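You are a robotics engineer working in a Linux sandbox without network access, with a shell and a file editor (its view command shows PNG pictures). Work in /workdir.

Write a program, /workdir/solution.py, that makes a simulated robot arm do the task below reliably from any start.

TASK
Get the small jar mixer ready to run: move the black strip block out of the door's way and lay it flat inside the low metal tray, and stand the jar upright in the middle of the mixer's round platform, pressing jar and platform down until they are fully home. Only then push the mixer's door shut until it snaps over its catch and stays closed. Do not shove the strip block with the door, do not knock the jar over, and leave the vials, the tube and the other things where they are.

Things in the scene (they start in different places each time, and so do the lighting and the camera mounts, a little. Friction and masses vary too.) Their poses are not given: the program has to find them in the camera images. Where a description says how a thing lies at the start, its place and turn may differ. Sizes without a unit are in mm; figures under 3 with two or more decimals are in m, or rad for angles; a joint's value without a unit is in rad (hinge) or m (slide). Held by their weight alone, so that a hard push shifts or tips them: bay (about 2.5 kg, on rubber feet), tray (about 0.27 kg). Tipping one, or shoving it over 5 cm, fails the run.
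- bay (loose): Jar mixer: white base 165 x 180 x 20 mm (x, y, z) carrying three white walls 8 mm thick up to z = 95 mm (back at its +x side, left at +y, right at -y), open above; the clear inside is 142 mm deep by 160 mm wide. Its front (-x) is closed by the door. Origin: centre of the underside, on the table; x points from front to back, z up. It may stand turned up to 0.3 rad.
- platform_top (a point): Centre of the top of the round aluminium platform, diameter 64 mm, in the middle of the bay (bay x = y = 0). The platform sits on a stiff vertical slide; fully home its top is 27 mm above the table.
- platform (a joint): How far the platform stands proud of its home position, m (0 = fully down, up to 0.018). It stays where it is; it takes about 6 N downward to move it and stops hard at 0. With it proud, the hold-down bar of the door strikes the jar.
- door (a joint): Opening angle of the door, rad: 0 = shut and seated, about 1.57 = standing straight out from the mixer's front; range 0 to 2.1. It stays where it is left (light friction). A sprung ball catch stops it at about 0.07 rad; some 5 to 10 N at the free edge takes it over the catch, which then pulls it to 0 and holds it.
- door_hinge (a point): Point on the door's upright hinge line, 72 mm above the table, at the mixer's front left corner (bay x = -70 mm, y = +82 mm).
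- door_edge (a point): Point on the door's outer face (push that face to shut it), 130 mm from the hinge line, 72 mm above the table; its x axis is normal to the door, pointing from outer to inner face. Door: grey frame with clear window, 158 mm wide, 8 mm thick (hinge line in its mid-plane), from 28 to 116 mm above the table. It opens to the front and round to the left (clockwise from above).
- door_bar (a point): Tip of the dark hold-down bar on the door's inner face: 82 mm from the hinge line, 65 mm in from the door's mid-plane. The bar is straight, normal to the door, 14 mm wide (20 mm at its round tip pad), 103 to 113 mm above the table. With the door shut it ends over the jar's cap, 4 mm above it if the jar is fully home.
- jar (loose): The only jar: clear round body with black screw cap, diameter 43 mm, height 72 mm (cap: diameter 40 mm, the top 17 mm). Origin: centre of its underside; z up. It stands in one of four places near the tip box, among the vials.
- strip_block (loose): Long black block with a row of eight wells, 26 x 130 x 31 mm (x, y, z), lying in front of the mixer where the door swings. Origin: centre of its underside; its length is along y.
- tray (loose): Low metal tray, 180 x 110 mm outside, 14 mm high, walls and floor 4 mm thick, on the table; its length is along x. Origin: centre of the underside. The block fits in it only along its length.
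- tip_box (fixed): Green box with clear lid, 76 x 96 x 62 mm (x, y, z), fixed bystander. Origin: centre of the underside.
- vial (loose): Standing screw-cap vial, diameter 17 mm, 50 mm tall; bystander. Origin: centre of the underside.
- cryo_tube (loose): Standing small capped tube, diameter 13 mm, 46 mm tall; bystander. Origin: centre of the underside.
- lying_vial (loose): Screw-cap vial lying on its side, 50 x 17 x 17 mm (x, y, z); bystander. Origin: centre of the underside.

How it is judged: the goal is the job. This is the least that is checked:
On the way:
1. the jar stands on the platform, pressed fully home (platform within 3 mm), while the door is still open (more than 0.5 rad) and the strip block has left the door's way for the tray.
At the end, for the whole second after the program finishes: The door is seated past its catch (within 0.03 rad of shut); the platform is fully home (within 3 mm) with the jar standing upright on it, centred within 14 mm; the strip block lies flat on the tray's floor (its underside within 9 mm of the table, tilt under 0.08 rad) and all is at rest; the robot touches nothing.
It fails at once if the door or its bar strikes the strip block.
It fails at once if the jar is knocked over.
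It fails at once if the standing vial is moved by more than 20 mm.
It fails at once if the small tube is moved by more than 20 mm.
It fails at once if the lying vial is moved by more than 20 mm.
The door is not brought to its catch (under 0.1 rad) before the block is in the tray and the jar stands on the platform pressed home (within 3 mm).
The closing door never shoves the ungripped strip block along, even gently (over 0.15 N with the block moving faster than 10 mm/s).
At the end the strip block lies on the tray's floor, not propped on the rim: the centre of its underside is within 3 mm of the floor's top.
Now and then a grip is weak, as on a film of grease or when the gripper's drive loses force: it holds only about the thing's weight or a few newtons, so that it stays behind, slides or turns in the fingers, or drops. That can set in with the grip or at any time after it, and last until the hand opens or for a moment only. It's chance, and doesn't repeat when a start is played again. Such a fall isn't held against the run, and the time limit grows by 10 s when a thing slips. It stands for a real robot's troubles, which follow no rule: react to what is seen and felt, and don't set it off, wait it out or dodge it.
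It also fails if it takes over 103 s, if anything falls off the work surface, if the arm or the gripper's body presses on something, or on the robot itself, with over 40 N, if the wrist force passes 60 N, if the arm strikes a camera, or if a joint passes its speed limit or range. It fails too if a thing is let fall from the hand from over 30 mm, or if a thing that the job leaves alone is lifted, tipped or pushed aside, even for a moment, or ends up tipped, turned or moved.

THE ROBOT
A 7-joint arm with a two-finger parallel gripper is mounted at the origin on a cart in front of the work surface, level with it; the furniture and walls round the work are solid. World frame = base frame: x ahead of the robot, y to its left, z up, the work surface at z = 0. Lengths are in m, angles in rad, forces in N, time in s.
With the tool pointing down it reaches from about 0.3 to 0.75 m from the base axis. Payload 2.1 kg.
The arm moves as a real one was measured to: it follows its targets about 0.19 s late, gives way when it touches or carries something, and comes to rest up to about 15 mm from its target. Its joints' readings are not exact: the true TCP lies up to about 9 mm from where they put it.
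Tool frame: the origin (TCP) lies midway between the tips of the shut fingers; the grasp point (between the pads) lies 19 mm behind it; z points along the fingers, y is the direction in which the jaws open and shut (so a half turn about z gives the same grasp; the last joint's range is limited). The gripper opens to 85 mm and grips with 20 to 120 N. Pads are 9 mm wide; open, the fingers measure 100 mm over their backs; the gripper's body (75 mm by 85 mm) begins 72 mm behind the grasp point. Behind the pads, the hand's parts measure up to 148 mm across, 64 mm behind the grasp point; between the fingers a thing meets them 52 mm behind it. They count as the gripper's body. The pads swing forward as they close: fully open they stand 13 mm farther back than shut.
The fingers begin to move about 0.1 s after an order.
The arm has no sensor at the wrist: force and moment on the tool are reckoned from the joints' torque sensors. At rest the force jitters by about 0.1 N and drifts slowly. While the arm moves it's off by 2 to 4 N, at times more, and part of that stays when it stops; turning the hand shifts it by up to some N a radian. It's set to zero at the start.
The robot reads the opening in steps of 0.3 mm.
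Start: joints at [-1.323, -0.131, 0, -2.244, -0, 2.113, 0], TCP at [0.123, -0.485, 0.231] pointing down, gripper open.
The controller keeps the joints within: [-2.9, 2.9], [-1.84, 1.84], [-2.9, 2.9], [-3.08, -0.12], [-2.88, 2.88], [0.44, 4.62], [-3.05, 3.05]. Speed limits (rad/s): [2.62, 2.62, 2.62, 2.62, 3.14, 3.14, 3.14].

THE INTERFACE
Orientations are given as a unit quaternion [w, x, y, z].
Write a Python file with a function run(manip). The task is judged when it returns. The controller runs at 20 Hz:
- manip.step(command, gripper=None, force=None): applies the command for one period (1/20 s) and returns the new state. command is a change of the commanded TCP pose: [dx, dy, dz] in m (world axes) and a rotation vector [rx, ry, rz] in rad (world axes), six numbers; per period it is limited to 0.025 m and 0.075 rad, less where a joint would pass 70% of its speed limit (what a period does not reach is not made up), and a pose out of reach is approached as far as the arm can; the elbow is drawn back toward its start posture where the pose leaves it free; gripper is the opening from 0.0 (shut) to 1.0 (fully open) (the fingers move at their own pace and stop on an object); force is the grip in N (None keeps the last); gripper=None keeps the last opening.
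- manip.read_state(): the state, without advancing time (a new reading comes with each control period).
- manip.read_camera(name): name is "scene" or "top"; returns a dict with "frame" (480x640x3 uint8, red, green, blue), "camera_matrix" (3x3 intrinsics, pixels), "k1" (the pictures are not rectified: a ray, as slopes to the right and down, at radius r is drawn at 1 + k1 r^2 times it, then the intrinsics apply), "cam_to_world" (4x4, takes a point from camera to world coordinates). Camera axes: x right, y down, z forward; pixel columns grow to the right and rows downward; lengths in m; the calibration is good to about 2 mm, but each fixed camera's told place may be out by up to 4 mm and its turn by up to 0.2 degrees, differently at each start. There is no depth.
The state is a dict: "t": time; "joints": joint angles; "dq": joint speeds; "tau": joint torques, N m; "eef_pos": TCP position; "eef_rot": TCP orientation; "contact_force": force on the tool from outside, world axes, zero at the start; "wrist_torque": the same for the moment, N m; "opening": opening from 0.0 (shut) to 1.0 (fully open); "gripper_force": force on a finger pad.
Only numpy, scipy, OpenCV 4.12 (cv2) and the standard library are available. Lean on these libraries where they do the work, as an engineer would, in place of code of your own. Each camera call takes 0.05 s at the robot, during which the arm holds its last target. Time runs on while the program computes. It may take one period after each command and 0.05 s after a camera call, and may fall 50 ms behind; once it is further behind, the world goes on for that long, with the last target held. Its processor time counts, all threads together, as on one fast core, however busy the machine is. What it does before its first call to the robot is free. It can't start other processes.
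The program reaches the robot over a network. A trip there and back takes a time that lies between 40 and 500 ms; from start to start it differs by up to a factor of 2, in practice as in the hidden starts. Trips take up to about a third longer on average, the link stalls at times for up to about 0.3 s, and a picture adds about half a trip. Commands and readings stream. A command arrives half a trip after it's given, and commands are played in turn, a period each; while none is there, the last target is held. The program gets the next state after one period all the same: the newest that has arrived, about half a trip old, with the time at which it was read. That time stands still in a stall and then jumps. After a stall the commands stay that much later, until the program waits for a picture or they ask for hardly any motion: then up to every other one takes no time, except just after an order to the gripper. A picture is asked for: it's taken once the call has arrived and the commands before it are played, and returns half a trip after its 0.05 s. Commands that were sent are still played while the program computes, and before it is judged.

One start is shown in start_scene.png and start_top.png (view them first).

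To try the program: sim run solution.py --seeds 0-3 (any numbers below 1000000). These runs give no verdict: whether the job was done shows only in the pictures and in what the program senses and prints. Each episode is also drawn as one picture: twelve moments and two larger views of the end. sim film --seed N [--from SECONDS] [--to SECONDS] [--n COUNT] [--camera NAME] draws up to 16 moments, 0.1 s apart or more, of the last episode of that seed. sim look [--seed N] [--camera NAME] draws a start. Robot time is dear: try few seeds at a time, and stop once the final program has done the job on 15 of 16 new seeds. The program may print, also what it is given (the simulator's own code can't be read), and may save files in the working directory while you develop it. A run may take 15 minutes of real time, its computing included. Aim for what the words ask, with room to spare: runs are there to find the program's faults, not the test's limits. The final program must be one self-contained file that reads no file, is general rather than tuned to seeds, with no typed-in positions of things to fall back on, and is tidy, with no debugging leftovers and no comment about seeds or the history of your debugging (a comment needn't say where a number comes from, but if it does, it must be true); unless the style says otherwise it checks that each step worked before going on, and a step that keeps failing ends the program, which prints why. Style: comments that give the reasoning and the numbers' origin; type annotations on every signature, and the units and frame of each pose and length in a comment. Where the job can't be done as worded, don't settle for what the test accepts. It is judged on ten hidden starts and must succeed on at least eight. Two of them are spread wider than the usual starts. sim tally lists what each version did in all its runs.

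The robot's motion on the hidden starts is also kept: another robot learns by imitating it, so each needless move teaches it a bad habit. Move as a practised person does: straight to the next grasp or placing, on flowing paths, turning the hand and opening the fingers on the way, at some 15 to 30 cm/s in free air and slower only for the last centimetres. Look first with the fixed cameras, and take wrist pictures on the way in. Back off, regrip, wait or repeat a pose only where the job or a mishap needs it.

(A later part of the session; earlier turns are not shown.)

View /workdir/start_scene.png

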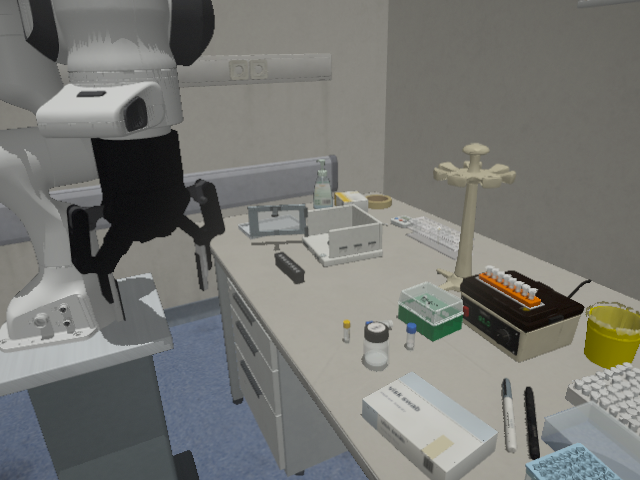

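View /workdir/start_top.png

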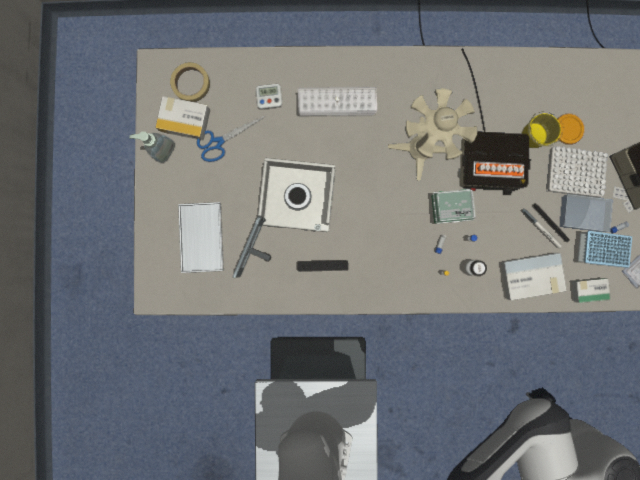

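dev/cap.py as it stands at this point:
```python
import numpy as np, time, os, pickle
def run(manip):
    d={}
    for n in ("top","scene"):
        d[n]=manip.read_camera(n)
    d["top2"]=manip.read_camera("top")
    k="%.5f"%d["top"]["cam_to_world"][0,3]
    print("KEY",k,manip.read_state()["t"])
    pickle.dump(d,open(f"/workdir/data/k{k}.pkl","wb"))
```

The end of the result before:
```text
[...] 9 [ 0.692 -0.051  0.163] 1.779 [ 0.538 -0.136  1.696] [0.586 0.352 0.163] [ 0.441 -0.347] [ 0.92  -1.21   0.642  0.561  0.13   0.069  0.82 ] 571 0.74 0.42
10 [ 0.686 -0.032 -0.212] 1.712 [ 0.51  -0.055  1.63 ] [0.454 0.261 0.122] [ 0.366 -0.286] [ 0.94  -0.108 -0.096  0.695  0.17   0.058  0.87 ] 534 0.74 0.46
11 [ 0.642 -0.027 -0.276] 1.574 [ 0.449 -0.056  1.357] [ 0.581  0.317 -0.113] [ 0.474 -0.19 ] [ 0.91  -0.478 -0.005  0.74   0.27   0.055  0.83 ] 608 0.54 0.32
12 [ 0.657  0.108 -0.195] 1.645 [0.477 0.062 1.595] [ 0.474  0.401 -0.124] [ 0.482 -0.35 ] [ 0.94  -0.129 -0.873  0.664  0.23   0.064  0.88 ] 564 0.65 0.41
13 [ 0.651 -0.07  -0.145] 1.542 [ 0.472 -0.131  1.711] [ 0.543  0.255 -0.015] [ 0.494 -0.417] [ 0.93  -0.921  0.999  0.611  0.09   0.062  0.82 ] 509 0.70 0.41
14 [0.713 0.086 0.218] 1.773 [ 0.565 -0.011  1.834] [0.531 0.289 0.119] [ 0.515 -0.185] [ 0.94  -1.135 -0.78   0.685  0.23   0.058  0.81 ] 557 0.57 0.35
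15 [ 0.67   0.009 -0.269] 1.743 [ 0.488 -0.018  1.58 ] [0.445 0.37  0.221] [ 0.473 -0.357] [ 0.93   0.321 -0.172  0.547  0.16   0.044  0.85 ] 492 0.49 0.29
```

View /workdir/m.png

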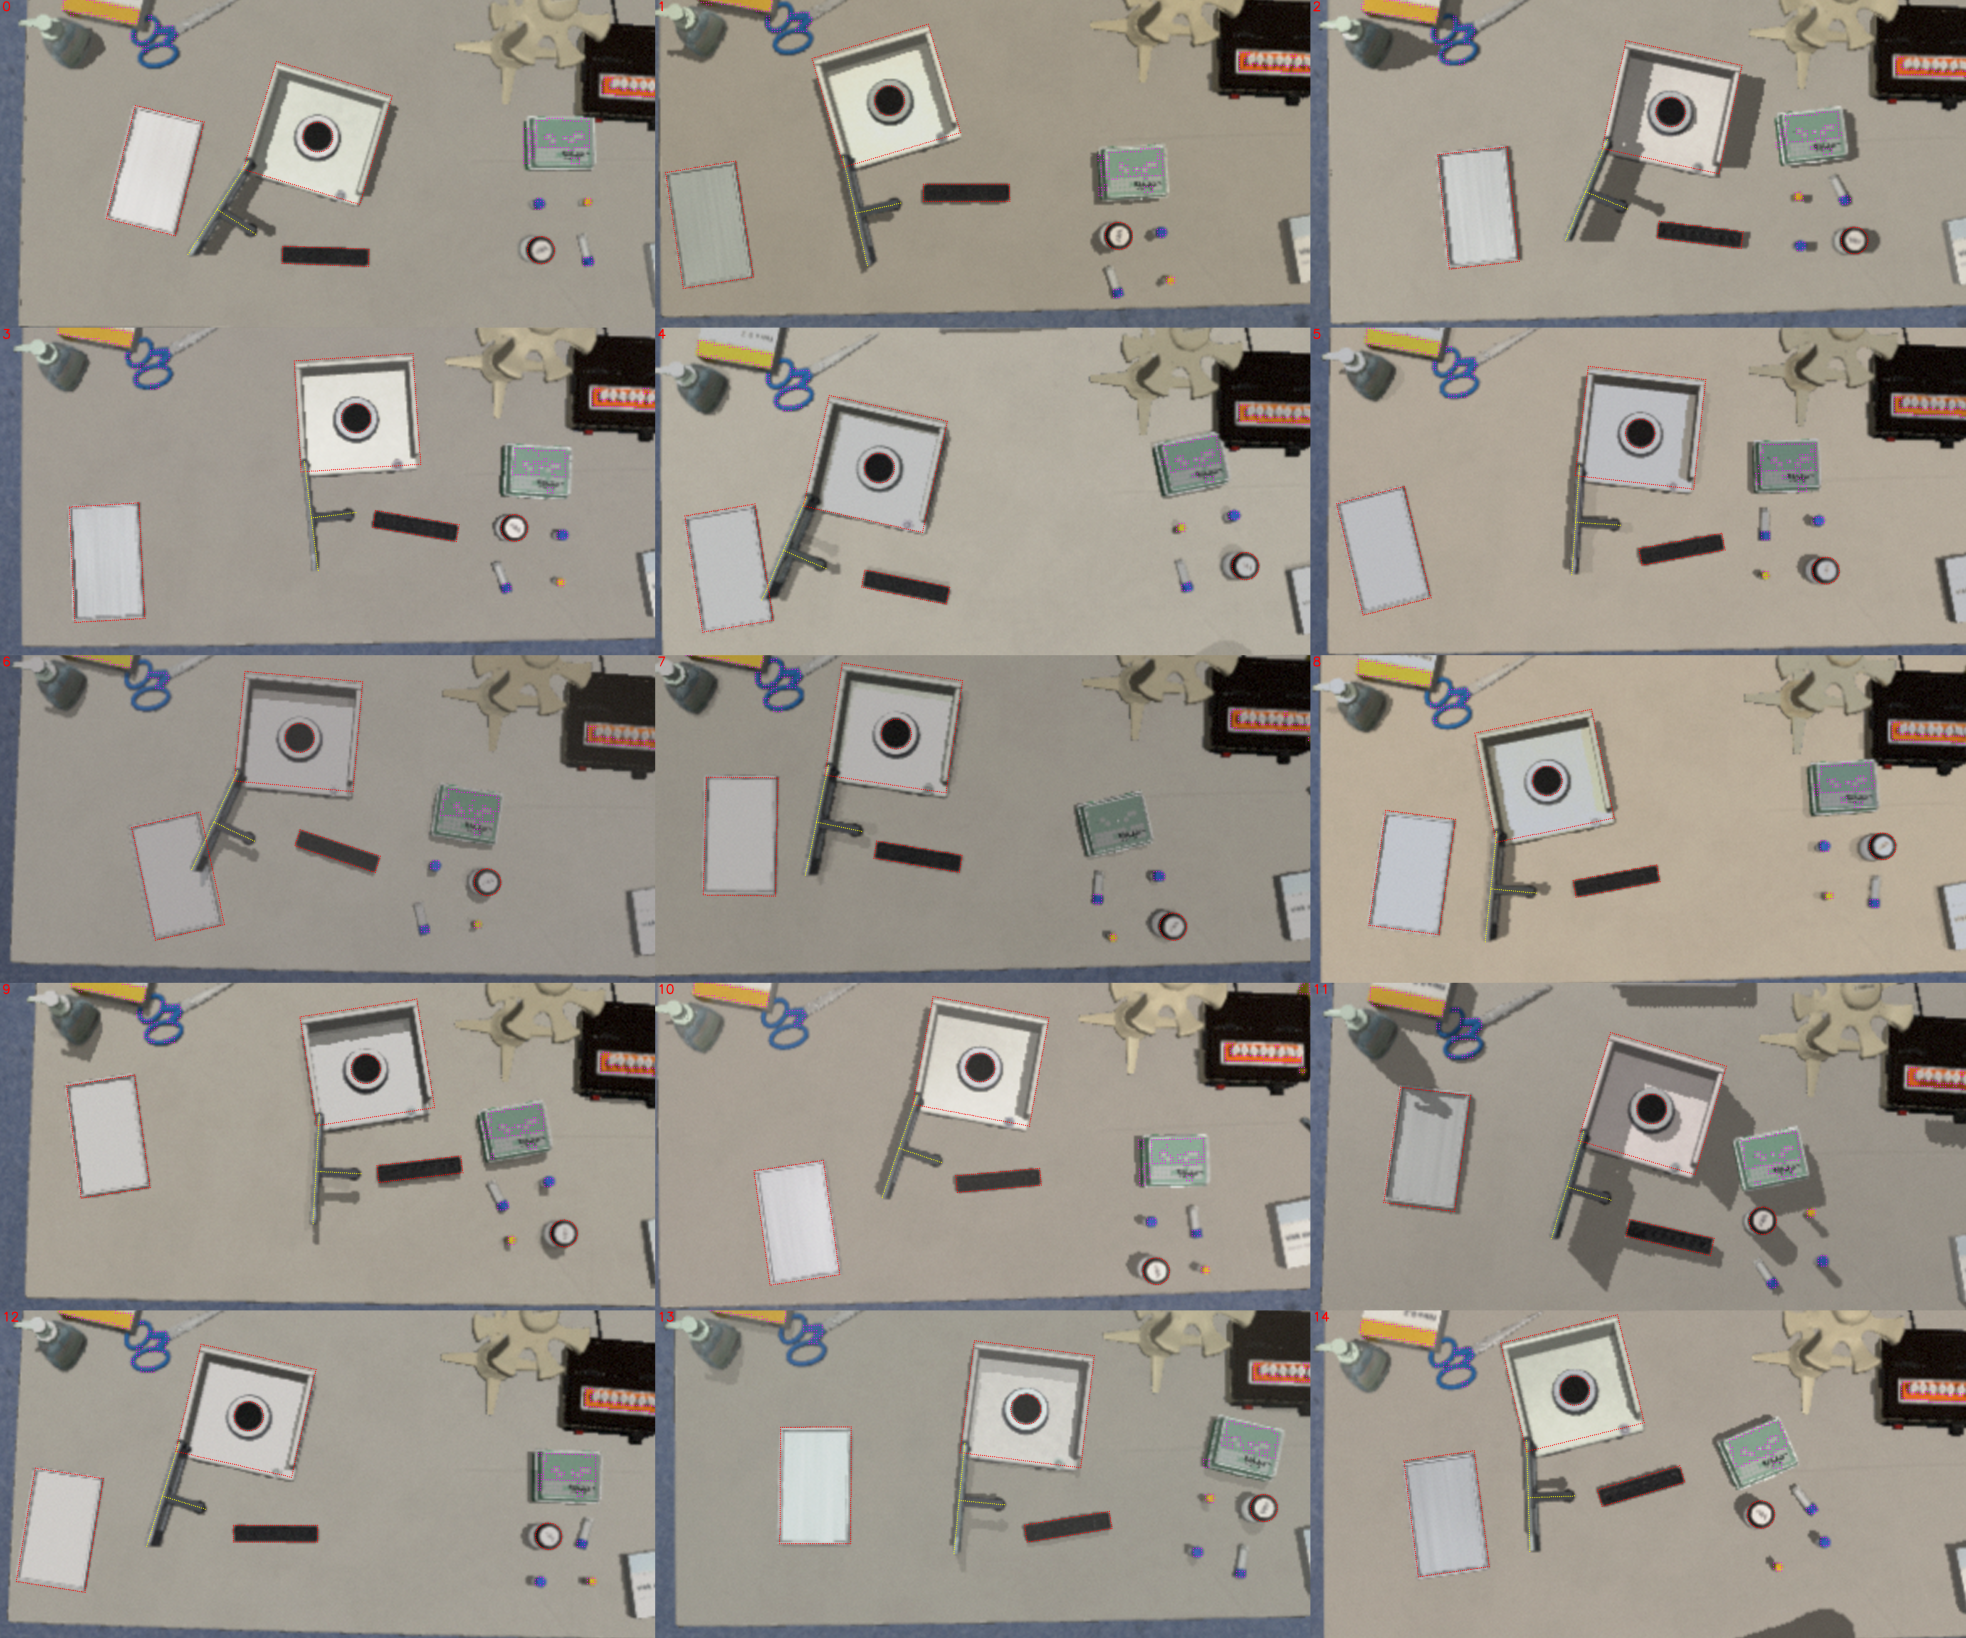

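```bash
cd /workdir; cat > dev/p_arm.py <<'E'
# ---------------------------------------------------------------- moving

PERIOD = 0.05
TRAVEL, APPROACH, CREEP = 0.27, 0.12, 0.03  # m/s: in free air, near things, feeling for contact
TURN_RATE = 1.1  # rad/s, which with the base's own turning keeps the last joint under its limit
SMOOTHING = 0.12  # s; rounds a corner taken at full speed by about 2 cm
# Measured on this arm: a command shows in the readings 5 to 9 periods later, and the hand yields
# about 1 mm for each newton.
LAG, STIFFNESS = (5, 9), 1000.0


class Slipped(Exception):
    """The fingers no longer hold what they gripped."""


@dataclass
class Leg:
    """A straight stretch of a path."""
    pose: Sequence[float]  # hand pose at its end
    speed: float = TRAVEL  # m/s
    opening: float | None = None  # m, ordered as the leg begins


def orientation(pose: Sequence[float]) -> Rotation:
    """The tool's orientation in the world for a hand pose."""
    return Rotation.from_euler("ZYX", [pose[3], -pose[4], np.pi])


def at_height(pose: Sequence[float], z: float) -> Array:
    """The same hand pose with the TCP at another height."""
    return np.array([pose[0], pose[1], z, pose[3], pose[4]])


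class Arm:
    """Follows smooth paths, and trims its commands for the arm's friction and sag."""

    def __init__(self, manip: Any) -> None:
        self.manip = manip
        self.state = manip.read_state()
        rotation = Rotation.from_quat(self.state["eef_rot"], scalar_first=True)
        self.pose = np.array([*self.position, rotation.as_euler("ZYX")[0], 0.0])  # wanted hand pose
        self.sent = [(self.position, rotation)] * LAG[1]  # the latest commanded TCP poses
        self.trim = np.zeros(6)  # commanded minus wanted: position and rotation vector
        self.forces = [np.zeros(3)]  # the latest force readings
        self.held: float | None = None  # width of the thing in the fingers

    @property
    def position(self) -> Array:
        """The TCP as the joints read it."""
        return np.array(self.state["eef_pos"])

    @property
    def opening(self) -> float:
        """The gap between the pads, m."""
        return self.state["opening"] * MAX_OPENING

    def look(self) -> Picture:
        """A picture from the top camera."""
        return Picture(self.manip.read_camera("top"))

    def step(self, pose: Array, opening: float | None = None, grip: float | None = None,
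             free: bool = True) -> None:
        """Command a hand pose for one period. The trim is updated only if the hand is free."""
        self.pose = np.array(pose)
        position = self.pose[:3] + self.trim[:3]
        rotation = Rotation.from_rotvec(self.trim[3:]) * orientation(pose)
        last_position, last_rotation = self.sent[-1]
        command = [*(position - last_position), *(rotation * last_rotation.inv()).as_rotvec()]
        before = self.state["t"]
        self.state = self.manip.step(command, None if opening is None else opening / MAX_OPENING, grip)
        self.sent = self.sent[1:] + [(position, rotation)]
        self.forces = self.forces[-5:] + [np.array(self.state["contact_force"])]
        if free and self.state["t"] > before:
            self.update_trim()
        # The pads close by 3 mm when they slide from the jar's body onto its cap; more is a loss.
        if self.held is not None and self.opening < self.held - 0.006:
            self.held = None
            raise Slipped

    def update_trim(self) -> None:
        """Let the trim follow the gap between the commands now taking effect and the readings."""
        positions, rotations = zip(*self.sent[:LAG[1] - LAG[0] + 1])
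        measured = Rotation.from_quat(self.state["eef_rot"], scalar_first=True)
        span = (len(positions) - 1) * PERIOD
        parts = ((slice(0, 3), np.mean(positions, axis=0) - self.position,
                  (positions[-1] - positions[0]) / span, 0.03),
                 (slice(3, 6), (rotations[len(rotations) // 2] * measured.inv()).as_rotvec(),
                  (rotations[-1] * rotations[0].inv()).as_rotvec() / span, 0.15))
        for part, gap, velocity, slow in parts:
            change = gap - self.trim[part]
            # The lag varies, so a gap along the direction of a brisk move says nothing.
            change -= velocity * (change @ velocity) / (velocity @ velocity + slow ** 2)
            self.trim[part] += 0.16 * change
        self.trim = np.clip(self.trim, [-0.025] * 3 + [-0.06] * 3, [0.025] * 3 + [0.06] * 3)

    def timed_path(self, legs: Sequence[Leg]) -> tuple[Array, Array]:
        """A hand pose for each period along the legs, and the index of the leg each belongs to."""
        corners = np.array([self.pose] + [leg.pose for leg in legs], float)
        moves = np.diff(corners, axis=0)
        durations = np.maximum(np.linalg.norm(moves[:, :3], axis=1) / [leg.speed for leg in legs],
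                               np.linalg.norm(moves[:, 3:], axis=1) / TURN_RATE)
        times = np.concatenate([[0], np.cumsum(durations + 1e-6)])
        ticks = np.arange(-2 * SMOOTHING, times[-1] + 2 * SMOOTHING + PERIOD, PERIOD)
        path = np.column_stack([np.interp(ticks, times, values) for values in corners.T])
        path = gaussian_filter1d(path, SMOOTHING / PERIOD, axis=0, mode="nearest", truncate=2.0)
        return path[1:], np.searchsorted(times[1:-1], ticks[1:])

    def move(self, *legs: Leg) -> None:
        """Follow the legs without stopping between them."""
        self.follow(legs, *self.timed_path(legs))

    def follow(self, legs: Sequence[Leg], path: Array, indices: Array) -> None:
        """Play a timed path, ordering each leg's opening once."""
        current = -1
        for pose, index in zip(path, indices):
            orders = [leg.opening for leg in legs[current + 1:index + 1] if leg.opening is not None]
            self.step(pose, orders[-1] if orders else None)
            current = index

    def push(self, *legs: Leg, force: float) -> bool:
        """Follow the legs, the last one only until it is resisted with force. True if it was."""
        path, indices = self.timed_path(legs)
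        feeling = indices == len(legs) - 1
        self.follow(legs, path[~feeling], indices[~feeling])
        way = path[-1, :3] - self.pose[:3]
        way /= np.linalg.norm(way)
        baseline = np.mean(self.forces, axis=0)  # the reckoned force has an offset that wanders
        # The target may lead the hand only so far, which bounds the force even if the link stalls.
        lead = force / STIFFNESS + 0.010
        ahead, waited, felt = list(path[feeling]), 0, 0
        while waited < 20 and felt < 3:
            go = bool(ahead) and (self.pose[:3] - self.position) @ way < lead and not felt
            resistance = (baseline - self.forces[-1]) @ way
            self.step(ahead.pop(0) if go else self.pose, free=False)
            waited = 0 if go else waited + 1
            felt = felt + 1 if resistance > force else 0
        return felt > 0

    def settle(self) -> None:
        """Wait, briefly, until the hand has caught up with its target."""
        for _ in range(14):
            if np.linalg.norm(self.position - self.pose[:3]) < 0.003:
                break
            self.step(self.pose)

    def grip(self, width: float, force: float) -> bool:
        """Close the fingers. True if they stopped on something of about the given width."""
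        self.step(self.pose, 0.0, force, free=False)
        openings = [self.opening]
        for _ in range(30):
            self.step(self.pose, free=False)
            openings.append(self.opening)
            closed = openings[-1] < min(openings[0] - 0.003, width + 0.008)
            if closed and np.ptp(openings[-3:]) < 0.0007 and (self.state["gripper_force"] > 5 or len(openings) > 18):
                break
        if abs(self.opening - width) < 0.008:
            self.held = self.opening
        return self.held is not None

    def release(self, opening: float) -> None:
        """Stop pressing down and open the fingers, waiting until they are off the thing."""
        width, self.held = self.opening, None
        rest = at_height(self.pose, max(self.pose[2], self.position[2] - 0.002))
        for pose in np.linspace(self.pose, rest, 4)[1:]:
            self.step(pose, free=False)
        self.step(rest, opening, free=False)
        for _ in range(20):
            if self.opening > width + 0.003:
                break
            self.step(rest, free=False)


E
cat > dev/p_job.py <<'E'
# ---------------------------------------------------------------- planning

CRUISE = DOOR_TOP + 0.045  # height of the lowest moving part when crossing the mixer
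ROOM = 0.018  # clearance that covers the camera's and the arm's errors together

BLOCK_GRIP_Z = 0.012  # TCP above the block's underside: keeps the tips off the table and the rim
BLOCK_OPEN, BLOCK_RELEASE, BLOCK_FORCE = 0.066, 0.044, 50.0
JAR_GRIP_Z = 0.042  # TCP above the jar's underside: the pads take the body, above its middle
JAR_OPEN, JAR_FORCE = 0.080, 60.0
PRESS_FORCE = 14.0  # over twice what the platform takes
PUSH_RADIUS, PUSH_Z = 0.135, 0.070  # where the fingertips meet the door, from hinge and table
PUSH_LEAN = 0.35  # so that the tips touch, not the knuckles: a push up high could tip the mixer
TIP_OFFSET = DOOR_HALF + 0.005  # TCP from the door's mid-plane when the tips touch it


@dataclass
class Scene:
    """What was last seen on the bench."""
    bay: Array  # place
    door: float  # opening angle
    tray: Array  # place, yaw along its length
    block: Array  # place, yaw along its length
    jar: Array  # world [x, y]
    bystanders: Array  # world points [n, 3]

    def mixer_points(self) -> Array:
        """World points [n, 3] along the top of the walls, the door and its bar."""
        corners = [(-0.066, -0.088), (0.079, -0.088), (0.079, 0.088), (-0.066, 0.088)]
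        walls = np.vstack([line(a, b, WALL_TOP, 0.008) for a, b in zip(corners, corners[1:])])
        door = [line((x, 0), (x, -DOOR_WIDTH), DOOR_TOP, 0.008) for x in (-DOOR_HALF, DOOR_HALF)]
        door += [line((0, y - BAR_AT), (BAR_REACH, y - BAR_AT), BAR_TOP, 0.008) for y in (-0.009, 0.009)]
        return np.vstack([to_world(self.bay, walls), to_world(door_place(self.bay, self.door), np.vstack(door))])

    def sweep_points(self) -> Array:
        """World points [n, 3] that the door's leaf has yet to pass."""
        leaf = line((0, -0.04), (0, -DOOR_WIDTH), DOOR_TOP, 0.02)
        return np.vstack([to_world(door_place(self.bay, a), leaf) for a in np.linspace(0, self.door, 25)])

    def obstacles(self) -> Array:
        """World points [n, 3] on everything that stands round the block."""
        cap = to_world([*self.jar, 0], round_edge(JAR_DIAMETER / 2, JAR_HEIGHT)[1, ::4])
        return np.vstack([self.mixer_points(), cap, self.bystanders])


def hand_boxes(z: float, opening: float) -> list[tuple[float, float, float]]:
    """The upright hand with its TCP at height z: (lowest z, half size along tool x, along tool y)."""
    return [(z, 0.008, opening / 2 + 0.013),  # fingers
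            (z + 0.055, 0.020, max(0.064, opening / 2 + 0.032)),  # their links
            (z + 0.088, 0.038, 0.043)]  # body


BLOCK_BOX = [(0.0, BLOCK_LENGTH / 2, BLOCK_WIDTH / 2)]


def clearance(places: Array, boxes: Sequence[tuple[float, float, float]], points: Array) -> Array:
    """For each place [n, 3], how near the boxes come to the points while moving up from there."""
    near = points[np.linalg.norm(points[:, :2] - places[:, :2].mean(axis=0), axis=1) < 0.2]
    dx, dy = (near[:, i] - places[:, i, None] for i in (0, 1))
    c, s = heading(places[:, 2, None])
    x, y = np.abs(c * dx + s * dy), np.abs(c * dy - s * dx)
    gaps = [np.maximum(x - half_x, 0) ** 2 + np.maximum(y - half_y, 0) ** 2 + np.maximum(low - near[:, 2], 0) ** 2
            for low, half_x, half_y in boxes]
    return np.sqrt(np.min(gaps, axis=(0, 2), initial=1.0))


def along(places: Array, distance: Array | float) -> Array:
    """Places [n, 3] moved along their own yaw."""
    return places + np.column_stack([*(heading(places[:, 2]) * distance), np.zeros(len(places))])


def rim_margin(in_tray: Array) -> Array:
    """Least gap between the block and the tray's walls, for block places [n, 3] in the tray's frame."""
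    c, s = np.abs(heading(in_tray[:, 2]))
    reach = np.column_stack([c * BLOCK_LENGTH + s * BLOCK_WIDTH, s * BLOCK_LENGTH + c * BLOCK_WIDTH]) / 2
    return (np.array([TRAY_LENGTH, TRAY_WIDTH]) / 2 - TRAY_WALL - np.abs(in_tray[:, :2]) - reach).min(axis=1)


@dataclass
class BlockPlan:
    """How the block goes into the tray."""
    pick: Array  # hand pose
    put: Array  # hand pose
    dodge: Array  # world [x, y] shift on the way up, out from under the door's bar
    room: float  # least clearance, m


def plan_block(scene: Scene) -> BlockPlan:
    """Grip the block's middle and lay it in the tray's middle, or as near that as there is room."""
    # The hand turns with the base, to the left, so it picks at a quarter turn to the right.
    tray = np.array([*scene.tray[:2], nearest_turn(scene.tray[2], 0.0)])
    block = np.array([*scene.block[:2], nearest_turn(scene.block[2], tray[2] - np.pi / 4)])
    options = np.array(list(product([-0.008, 0, 0.008], np.linspace(-0.024, 0.024, 7), [-0.15, 0, 0.15],
                                    np.linspace(-0.039, 0.039, 7))))
    in_tray, grip_at = options[:, :3], options[:, 3]
    laid = to_world(tray, in_tray) + [0, 0, tray[2]]
    picks, puts = along(np.tile(block, (len(options), 1)), grip_at), along(laid, grip_at)
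    obstacles, mixer = scene.obstacles(), scene.mixer_points()
    rooms = np.minimum([rim_margin(in_tray),
                        clearance(picks, hand_boxes(BLOCK_GRIP_Z, BLOCK_OPEN), obstacles),
                        clearance(puts, hand_boxes(BLOCK_GRIP_Z + TRAY_WALL, BLOCK_RELEASE), mixer),
                        clearance(laid, BLOCK_BOX, np.vstack([mixer, scene.sweep_points()]))], ROOM)
    # The tightest spot decides; the others, and staying near the middles, break the ties.
    best = np.argmax(rooms.min(axis=0) + 0.1 * rooms.sum(axis=0) - np.abs(options) @ [0.1, 0.03, 0.005, 0.05])

    shifts = np.array([[0.0, 0.0]] + [r * heading(a) for r in (0.012, 0.024, 0.04, 0.06)
                                      for a in np.arange(12) * np.pi / 6])
    gaps = clearance(block + np.pad(shifts, ((0, 0), (0, 1))), BLOCK_BOX, obstacles)
    dodge = np.argmax(np.minimum(gaps, 0.025) - 0.15 * np.linalg.norm(shifts, axis=1))
    return BlockPlan(pick=np.array([*picks[best, :2], BLOCK_GRIP_Z, block[2], 0]),
                     put=np.array([*puts[best, :2], BLOCK_GRIP_Z + TRAY_WALL, puts[best, 2], 0]),
                     dodge=shifts[dodge], room=float(min(rooms[:, best].min(), gaps[dodge])))


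def plan_jar_grip(scene: Scene, base: float) -> Array:
    """The hand pose on the jar standing at height base, turned no more than its neighbours need."""
    yaws = np.linspace(-1.5, 1.5, 31)
    places = np.column_stack([np.tile(scene.jar, (len(yaws), 1)), yaws])
    gaps = clearance(places, hand_boxes(base + JAR_GRIP_Z, JAR_OPEN),
                     np.vstack([scene.bystanders, scene.mixer_points()]))
    yaw = yaws[np.argmax(np.minimum(gaps, 0.025) - 0.004 * np.abs(yaws))]
    return np.array([*scene.jar, base + JAR_GRIP_Z, yaw, 0])


def door_pose(bay: Array, angle: float, gap: float = 0.0) -> Array:
    """The hand pose with the shut fingertips at gap from the outer face of the door at this angle."""
    xy = to_world(door_place(bay, angle), np.array([-TIP_OFFSET - gap, -PUSH_RADIUS]))
    return np.array([*xy, PUSH_Z, bay[2], PUSH_LEAN])


# ---------------------------------------------------------------- the job

TRIES = 4


class Job:
    """The steps of the task, each with its check."""

    def __init__(self, manip: Any) -> None:
        self.arm = Arm(manip)
        picture = self.arm.look()
        bay, block, jar = find_bay(picture), find_block(picture), find_jar(picture, 0.0)
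        if block is None or jar is None:
            raise StepFailed(f"the {'strip block' if block is None else 'jar'} is not to be seen")
        self.scene = Scene(bay, find_door(picture, bay), find_tray(picture), block, jar, find_bystanders(picture))
        print("DBG", self.scene.bay, self.scene.door, self.scene.tray, block, jar)

    def way_to(self, pose: Array, opening: float) -> list[Leg]:
        """Legs that take the empty hand up, across and down to a hand pose."""
        return [Leg(at_height(self.arm.pose, max(self.arm.pose[2], CRUISE))),
                Leg(at_height(pose, CRUISE), opening=opening),
                Leg(at_height(pose, pose[2] + 0.04)), Leg(pose, APPROACH)]

    def run(self) -> None:
        arm, scene = self.arm, self.scene
        plan = plan_block(scene)
        print("DBG", plan)
        arm.move(*self.way_to(plan.pick, BLOCK_OPEN))
        arm.settle()
        print("DBG pick", arm.state["t"], (arm.position - arm.pose[:3]) * 1000, arm.grip(BLOCK_WIDTH, BLOCK_FORCE), arm.opening)
        arm.manip.read_camera("top"); arm.manip.read_camera("scene")
        out = plan.pick + [*plan.dodge, 0.05, 0, 0]
        z = CRUISE + BLOCK_GRIP_Z
        ok = arm.push(Leg(out, 0.18), Leg(at_height(out, z)), Leg(at_height(plan.put, z)),
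                      Leg(at_height(plan.put, plan.put[2] + 0.05)), Leg(at_height(plan.put, plan.put[2] + 0.012), APPROACH),
                      Leg(at_height(plan.put, plan.put[2] - 0.015), CREEP), force=4.0)
        print("DBG put", arm.state["t"], ok, (arm.position - plan.put[:3]) * 1000)
        put = arm.position
        arm.release(BLOCK_RELEASE)
        grip = plan_jar_grip(scene, 0.0)
        arm.move(*self.way_to(grip, JAR_OPEN))
        block = find_block(arm.look())
        print("DBG block", to_local(scene.tray, block[:2]) * 1000, nearest_turn(block[2] - plan.put[3], 0), "vs hand", to_local([*put[:2], plan.put[3]], block[:2]) * 1000)
        arm.settle()
        print("DBG jar", arm.state["t"], grip, (arm.position - arm.pose[:3]) * 1000, arm.grip(JAR_DIAMETER, JAR_FORCE), arm.opening)
        arm.manip.read_camera("top"); arm.manip.read_camera("scene")
        home = np.array([*scene.bay[:2], PLATFORM_HOME + JAR_GRIP_Z, grip[3], 0])
        z = WALL_TOP + 0.04 + JAR_GRIP_Z
        ok = arm.push(Leg(at_height(grip, grip[2] + 0.02), APPROACH), Leg(at_height(grip, z)), Leg(at_height(home, z)),
                      Leg(at_height(home, home[2] + PLATFORM_TRAVEL + 0.008), APPROACH),
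                      Leg(at_height(home, home[2] - 0.028), CREEP), force=PRESS_FORCE)
        print("DBG press", arm.state["t"], ok, (arm.position - home[:3]) * 1000, arm.forces[-1])
        put = arm.position
        arm.manip.read_camera("top"); arm.manip.read_camera("scene")
        arm.release(0.07)
        start = door_pose(scene.bay, scene.door, 0.03)
        arm.move(*self.way_to(start, 0.0))
        picture = arm.look()
        jar = find_jar(picture, PLATFORM_HOME)
        print("DBG jar placed", (jar - scene.bay[:2]) * 1000, "vs hand", (jar - put[:2]) * 1000)
        arc = [Leg(door_pose(scene.bay, a), 0.16) for a in np.linspace(scene.door, 0.18, 12)]
        ok = arm.push(*arc, Leg(door_pose(scene.bay, 0.0, -0.03), CREEP), force=14.0)
        print("DBG door", arm.state["t"], ok, (arm.position - door_pose(scene.bay, 0.0)[:3]) * 1000, arm.forces[-1])
        arm.move(Leg(door_pose(scene.bay, 0.0, 0.02) + [0, 0, 0.01, 0, 0], APPROACH), Leg(door_pose(scene.bay, 0.0, 0.09) + [0, 0, 0.07, 0, 0]))
        picture = arm.look()
        bay = refit_bay(picture, scene.bay)
        print("DBG end", arm.state["t"], (bay - scene.bay) * 1000, find_door(picture, bay))


def run(manip: Any) -> None:
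    """Do the job, or print why it could not be done."""
    try:
        Job(manip).run()
    except StepFailed as failure:
        print(f"Stopped: {failure}")
E
cat > dev/p_rec.py <<'E'

DBG = []
np.set_printoptions(suppress=True, precision=3, linewidth=200)
_run = run
class _Rec:
    def __init__(s, m): s.m = m; s.log = []; s.pics = []
    def read_state(s): return s.m.read_state()
    def step(s, c, g=None, f=None):
        st = s.m.step(c, g, f); s.log.append((np.array(c), g, st)); return st
    def read_camera(s, n):
        d = s.m.read_camera(n); s.pics.append((n, len(s.log), d)); return d
def run(manip):
    import pickle, traceback
    r = _Rec(manip)
    try: _run(r)
    except Exception: print(traceback.format_exc()[-600:])
    k = "%.7f" % r.pics[0][2]["cam_to_world"][0, 3]
    print("KEY", k)
    pickle.dump((r.log, r.pics), open(f"/workdir/data/k{k}.pkl", "wb"))
E
cat > dev/go.sh <<'E'
cd /workdir; cat dev/p_head.py dev/p_see.py dev/p_arm.py dev/p_job.py $2 dev/p_rec.py > dev/dbg.py
sim run dev/dbg.py --seeds $1 | tee -a dev/runs.log | awk '/^seed/{s=$2; sub(":","",s)} /KEY/{system("mv data/k"$2".pkl data/r"s".pkl");next} {print}'
E
time bash dev/go.sh 0-1
```

```text
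seed 0: ran (34.28 s, 0.24 s of it while the program computed)
  peaks (forces smoothed over 0.04 s; joint_speed as a share of its limit): {'wrist_N': 15.32, 'joint_speed': 0.59}
  printed:
    DBG [ 0.621  0.018 -0.289] 1.84925 [ 0.571  0.268 -0.235] [0.441 0.006 1.54 ] [ 0.451 -0.311]
    DBG BlockPlan(pick=array([ 0.441,  0.006,  0.012, -1.601,  0.   ]), put=array([ 0.571,  0.268,  0.016, -0.235,  0.   ]), dodge=array([0., 0.]), room=0.018)
    DBG pick 4.5167 [ 2.008  2.638 -0.65 ] True 0.023738290398126465
    DBG put 9.9833 True [ 5.924 -2.917 -0.764]
    DBG block [6.807 3.231] 0.013253319025206878 vs hand [0.367 4.688]
    DBG jar 14.5833 [ 0.451 -0.311  0.042  0.3    0.   ] [ 0.865  1.389 -2.136] True 0.03718998829039812
    DBG press 21.5583 False [ 5.609 -4.222 -0.621] [-12.04   -5.587  11.33 ]
    DBG jar placed [-2.587 -2.271] vs hand [-8.196  1.951]
    DBG door 31.225 False [-6.085  3.02   4.782] [-16.944   1.068   2.705]
    DBG end 32.425 [ 0.034 -0.004 -0.478] 0.04475
seed 1: ran (32.22 s, 0.31 s of it while the program computed)
  peaks (forces smoothed over 0.04 s; joint_speed as a share of its limit): {'wrist_N': 23.75, 'joint_speed': 0.56}
  printed:
    DBG [0.646 0.121 0.27 ] 1.6359999999999997 [0.464 0.403 0.144] [0.505 0.008 1.552] [ 0.436 -0.214]
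    DBG BlockPlan(pick=array([ 0.505,  0.008,  0.012, -1.59 ,  0.   ]), put=array([0.464, 0.403, 0.016, 0.144, 0.   ]), dodge=array([0., 0.]), room=0.018)
    DBG pick 4.175 [-2.061  0.399  1.076] True 0.023738290398126465
    DBG put 9.75 True [ 8.029 -1.036 -0.885]
    DBG block [11.511  7.057] 0.03797399789118372 vs hand [3.713 9.233]
    DBG jar 14.45 [ 0.436 -0.214  0.042 -0.6    0.   ] [-0.893  0.278 -1.597] True 0.036926229508196726
    DBG press 21.3167 False [ 8.515 -4.557  0.179] [ 1.17   2.535 10.804]
    DBG jar placed [10.958 -5.516] vs hand [ 2.443 -0.959]
    DBG door 29.2917 True [ 5.129  4.013 -1.77 ] [-16.05    5.87   12.269]
    DBG end 30.5417 [1.044 0.267 2.712] 0.00275
seed 0 drawn, picture: /workdir/pics/film_21_0.png
seed 1 drawn, picture: /workdir/pics/film_21_1.png
2 run

real	1m40.385s
user	0m0.073s
sys	0m0.041s
```

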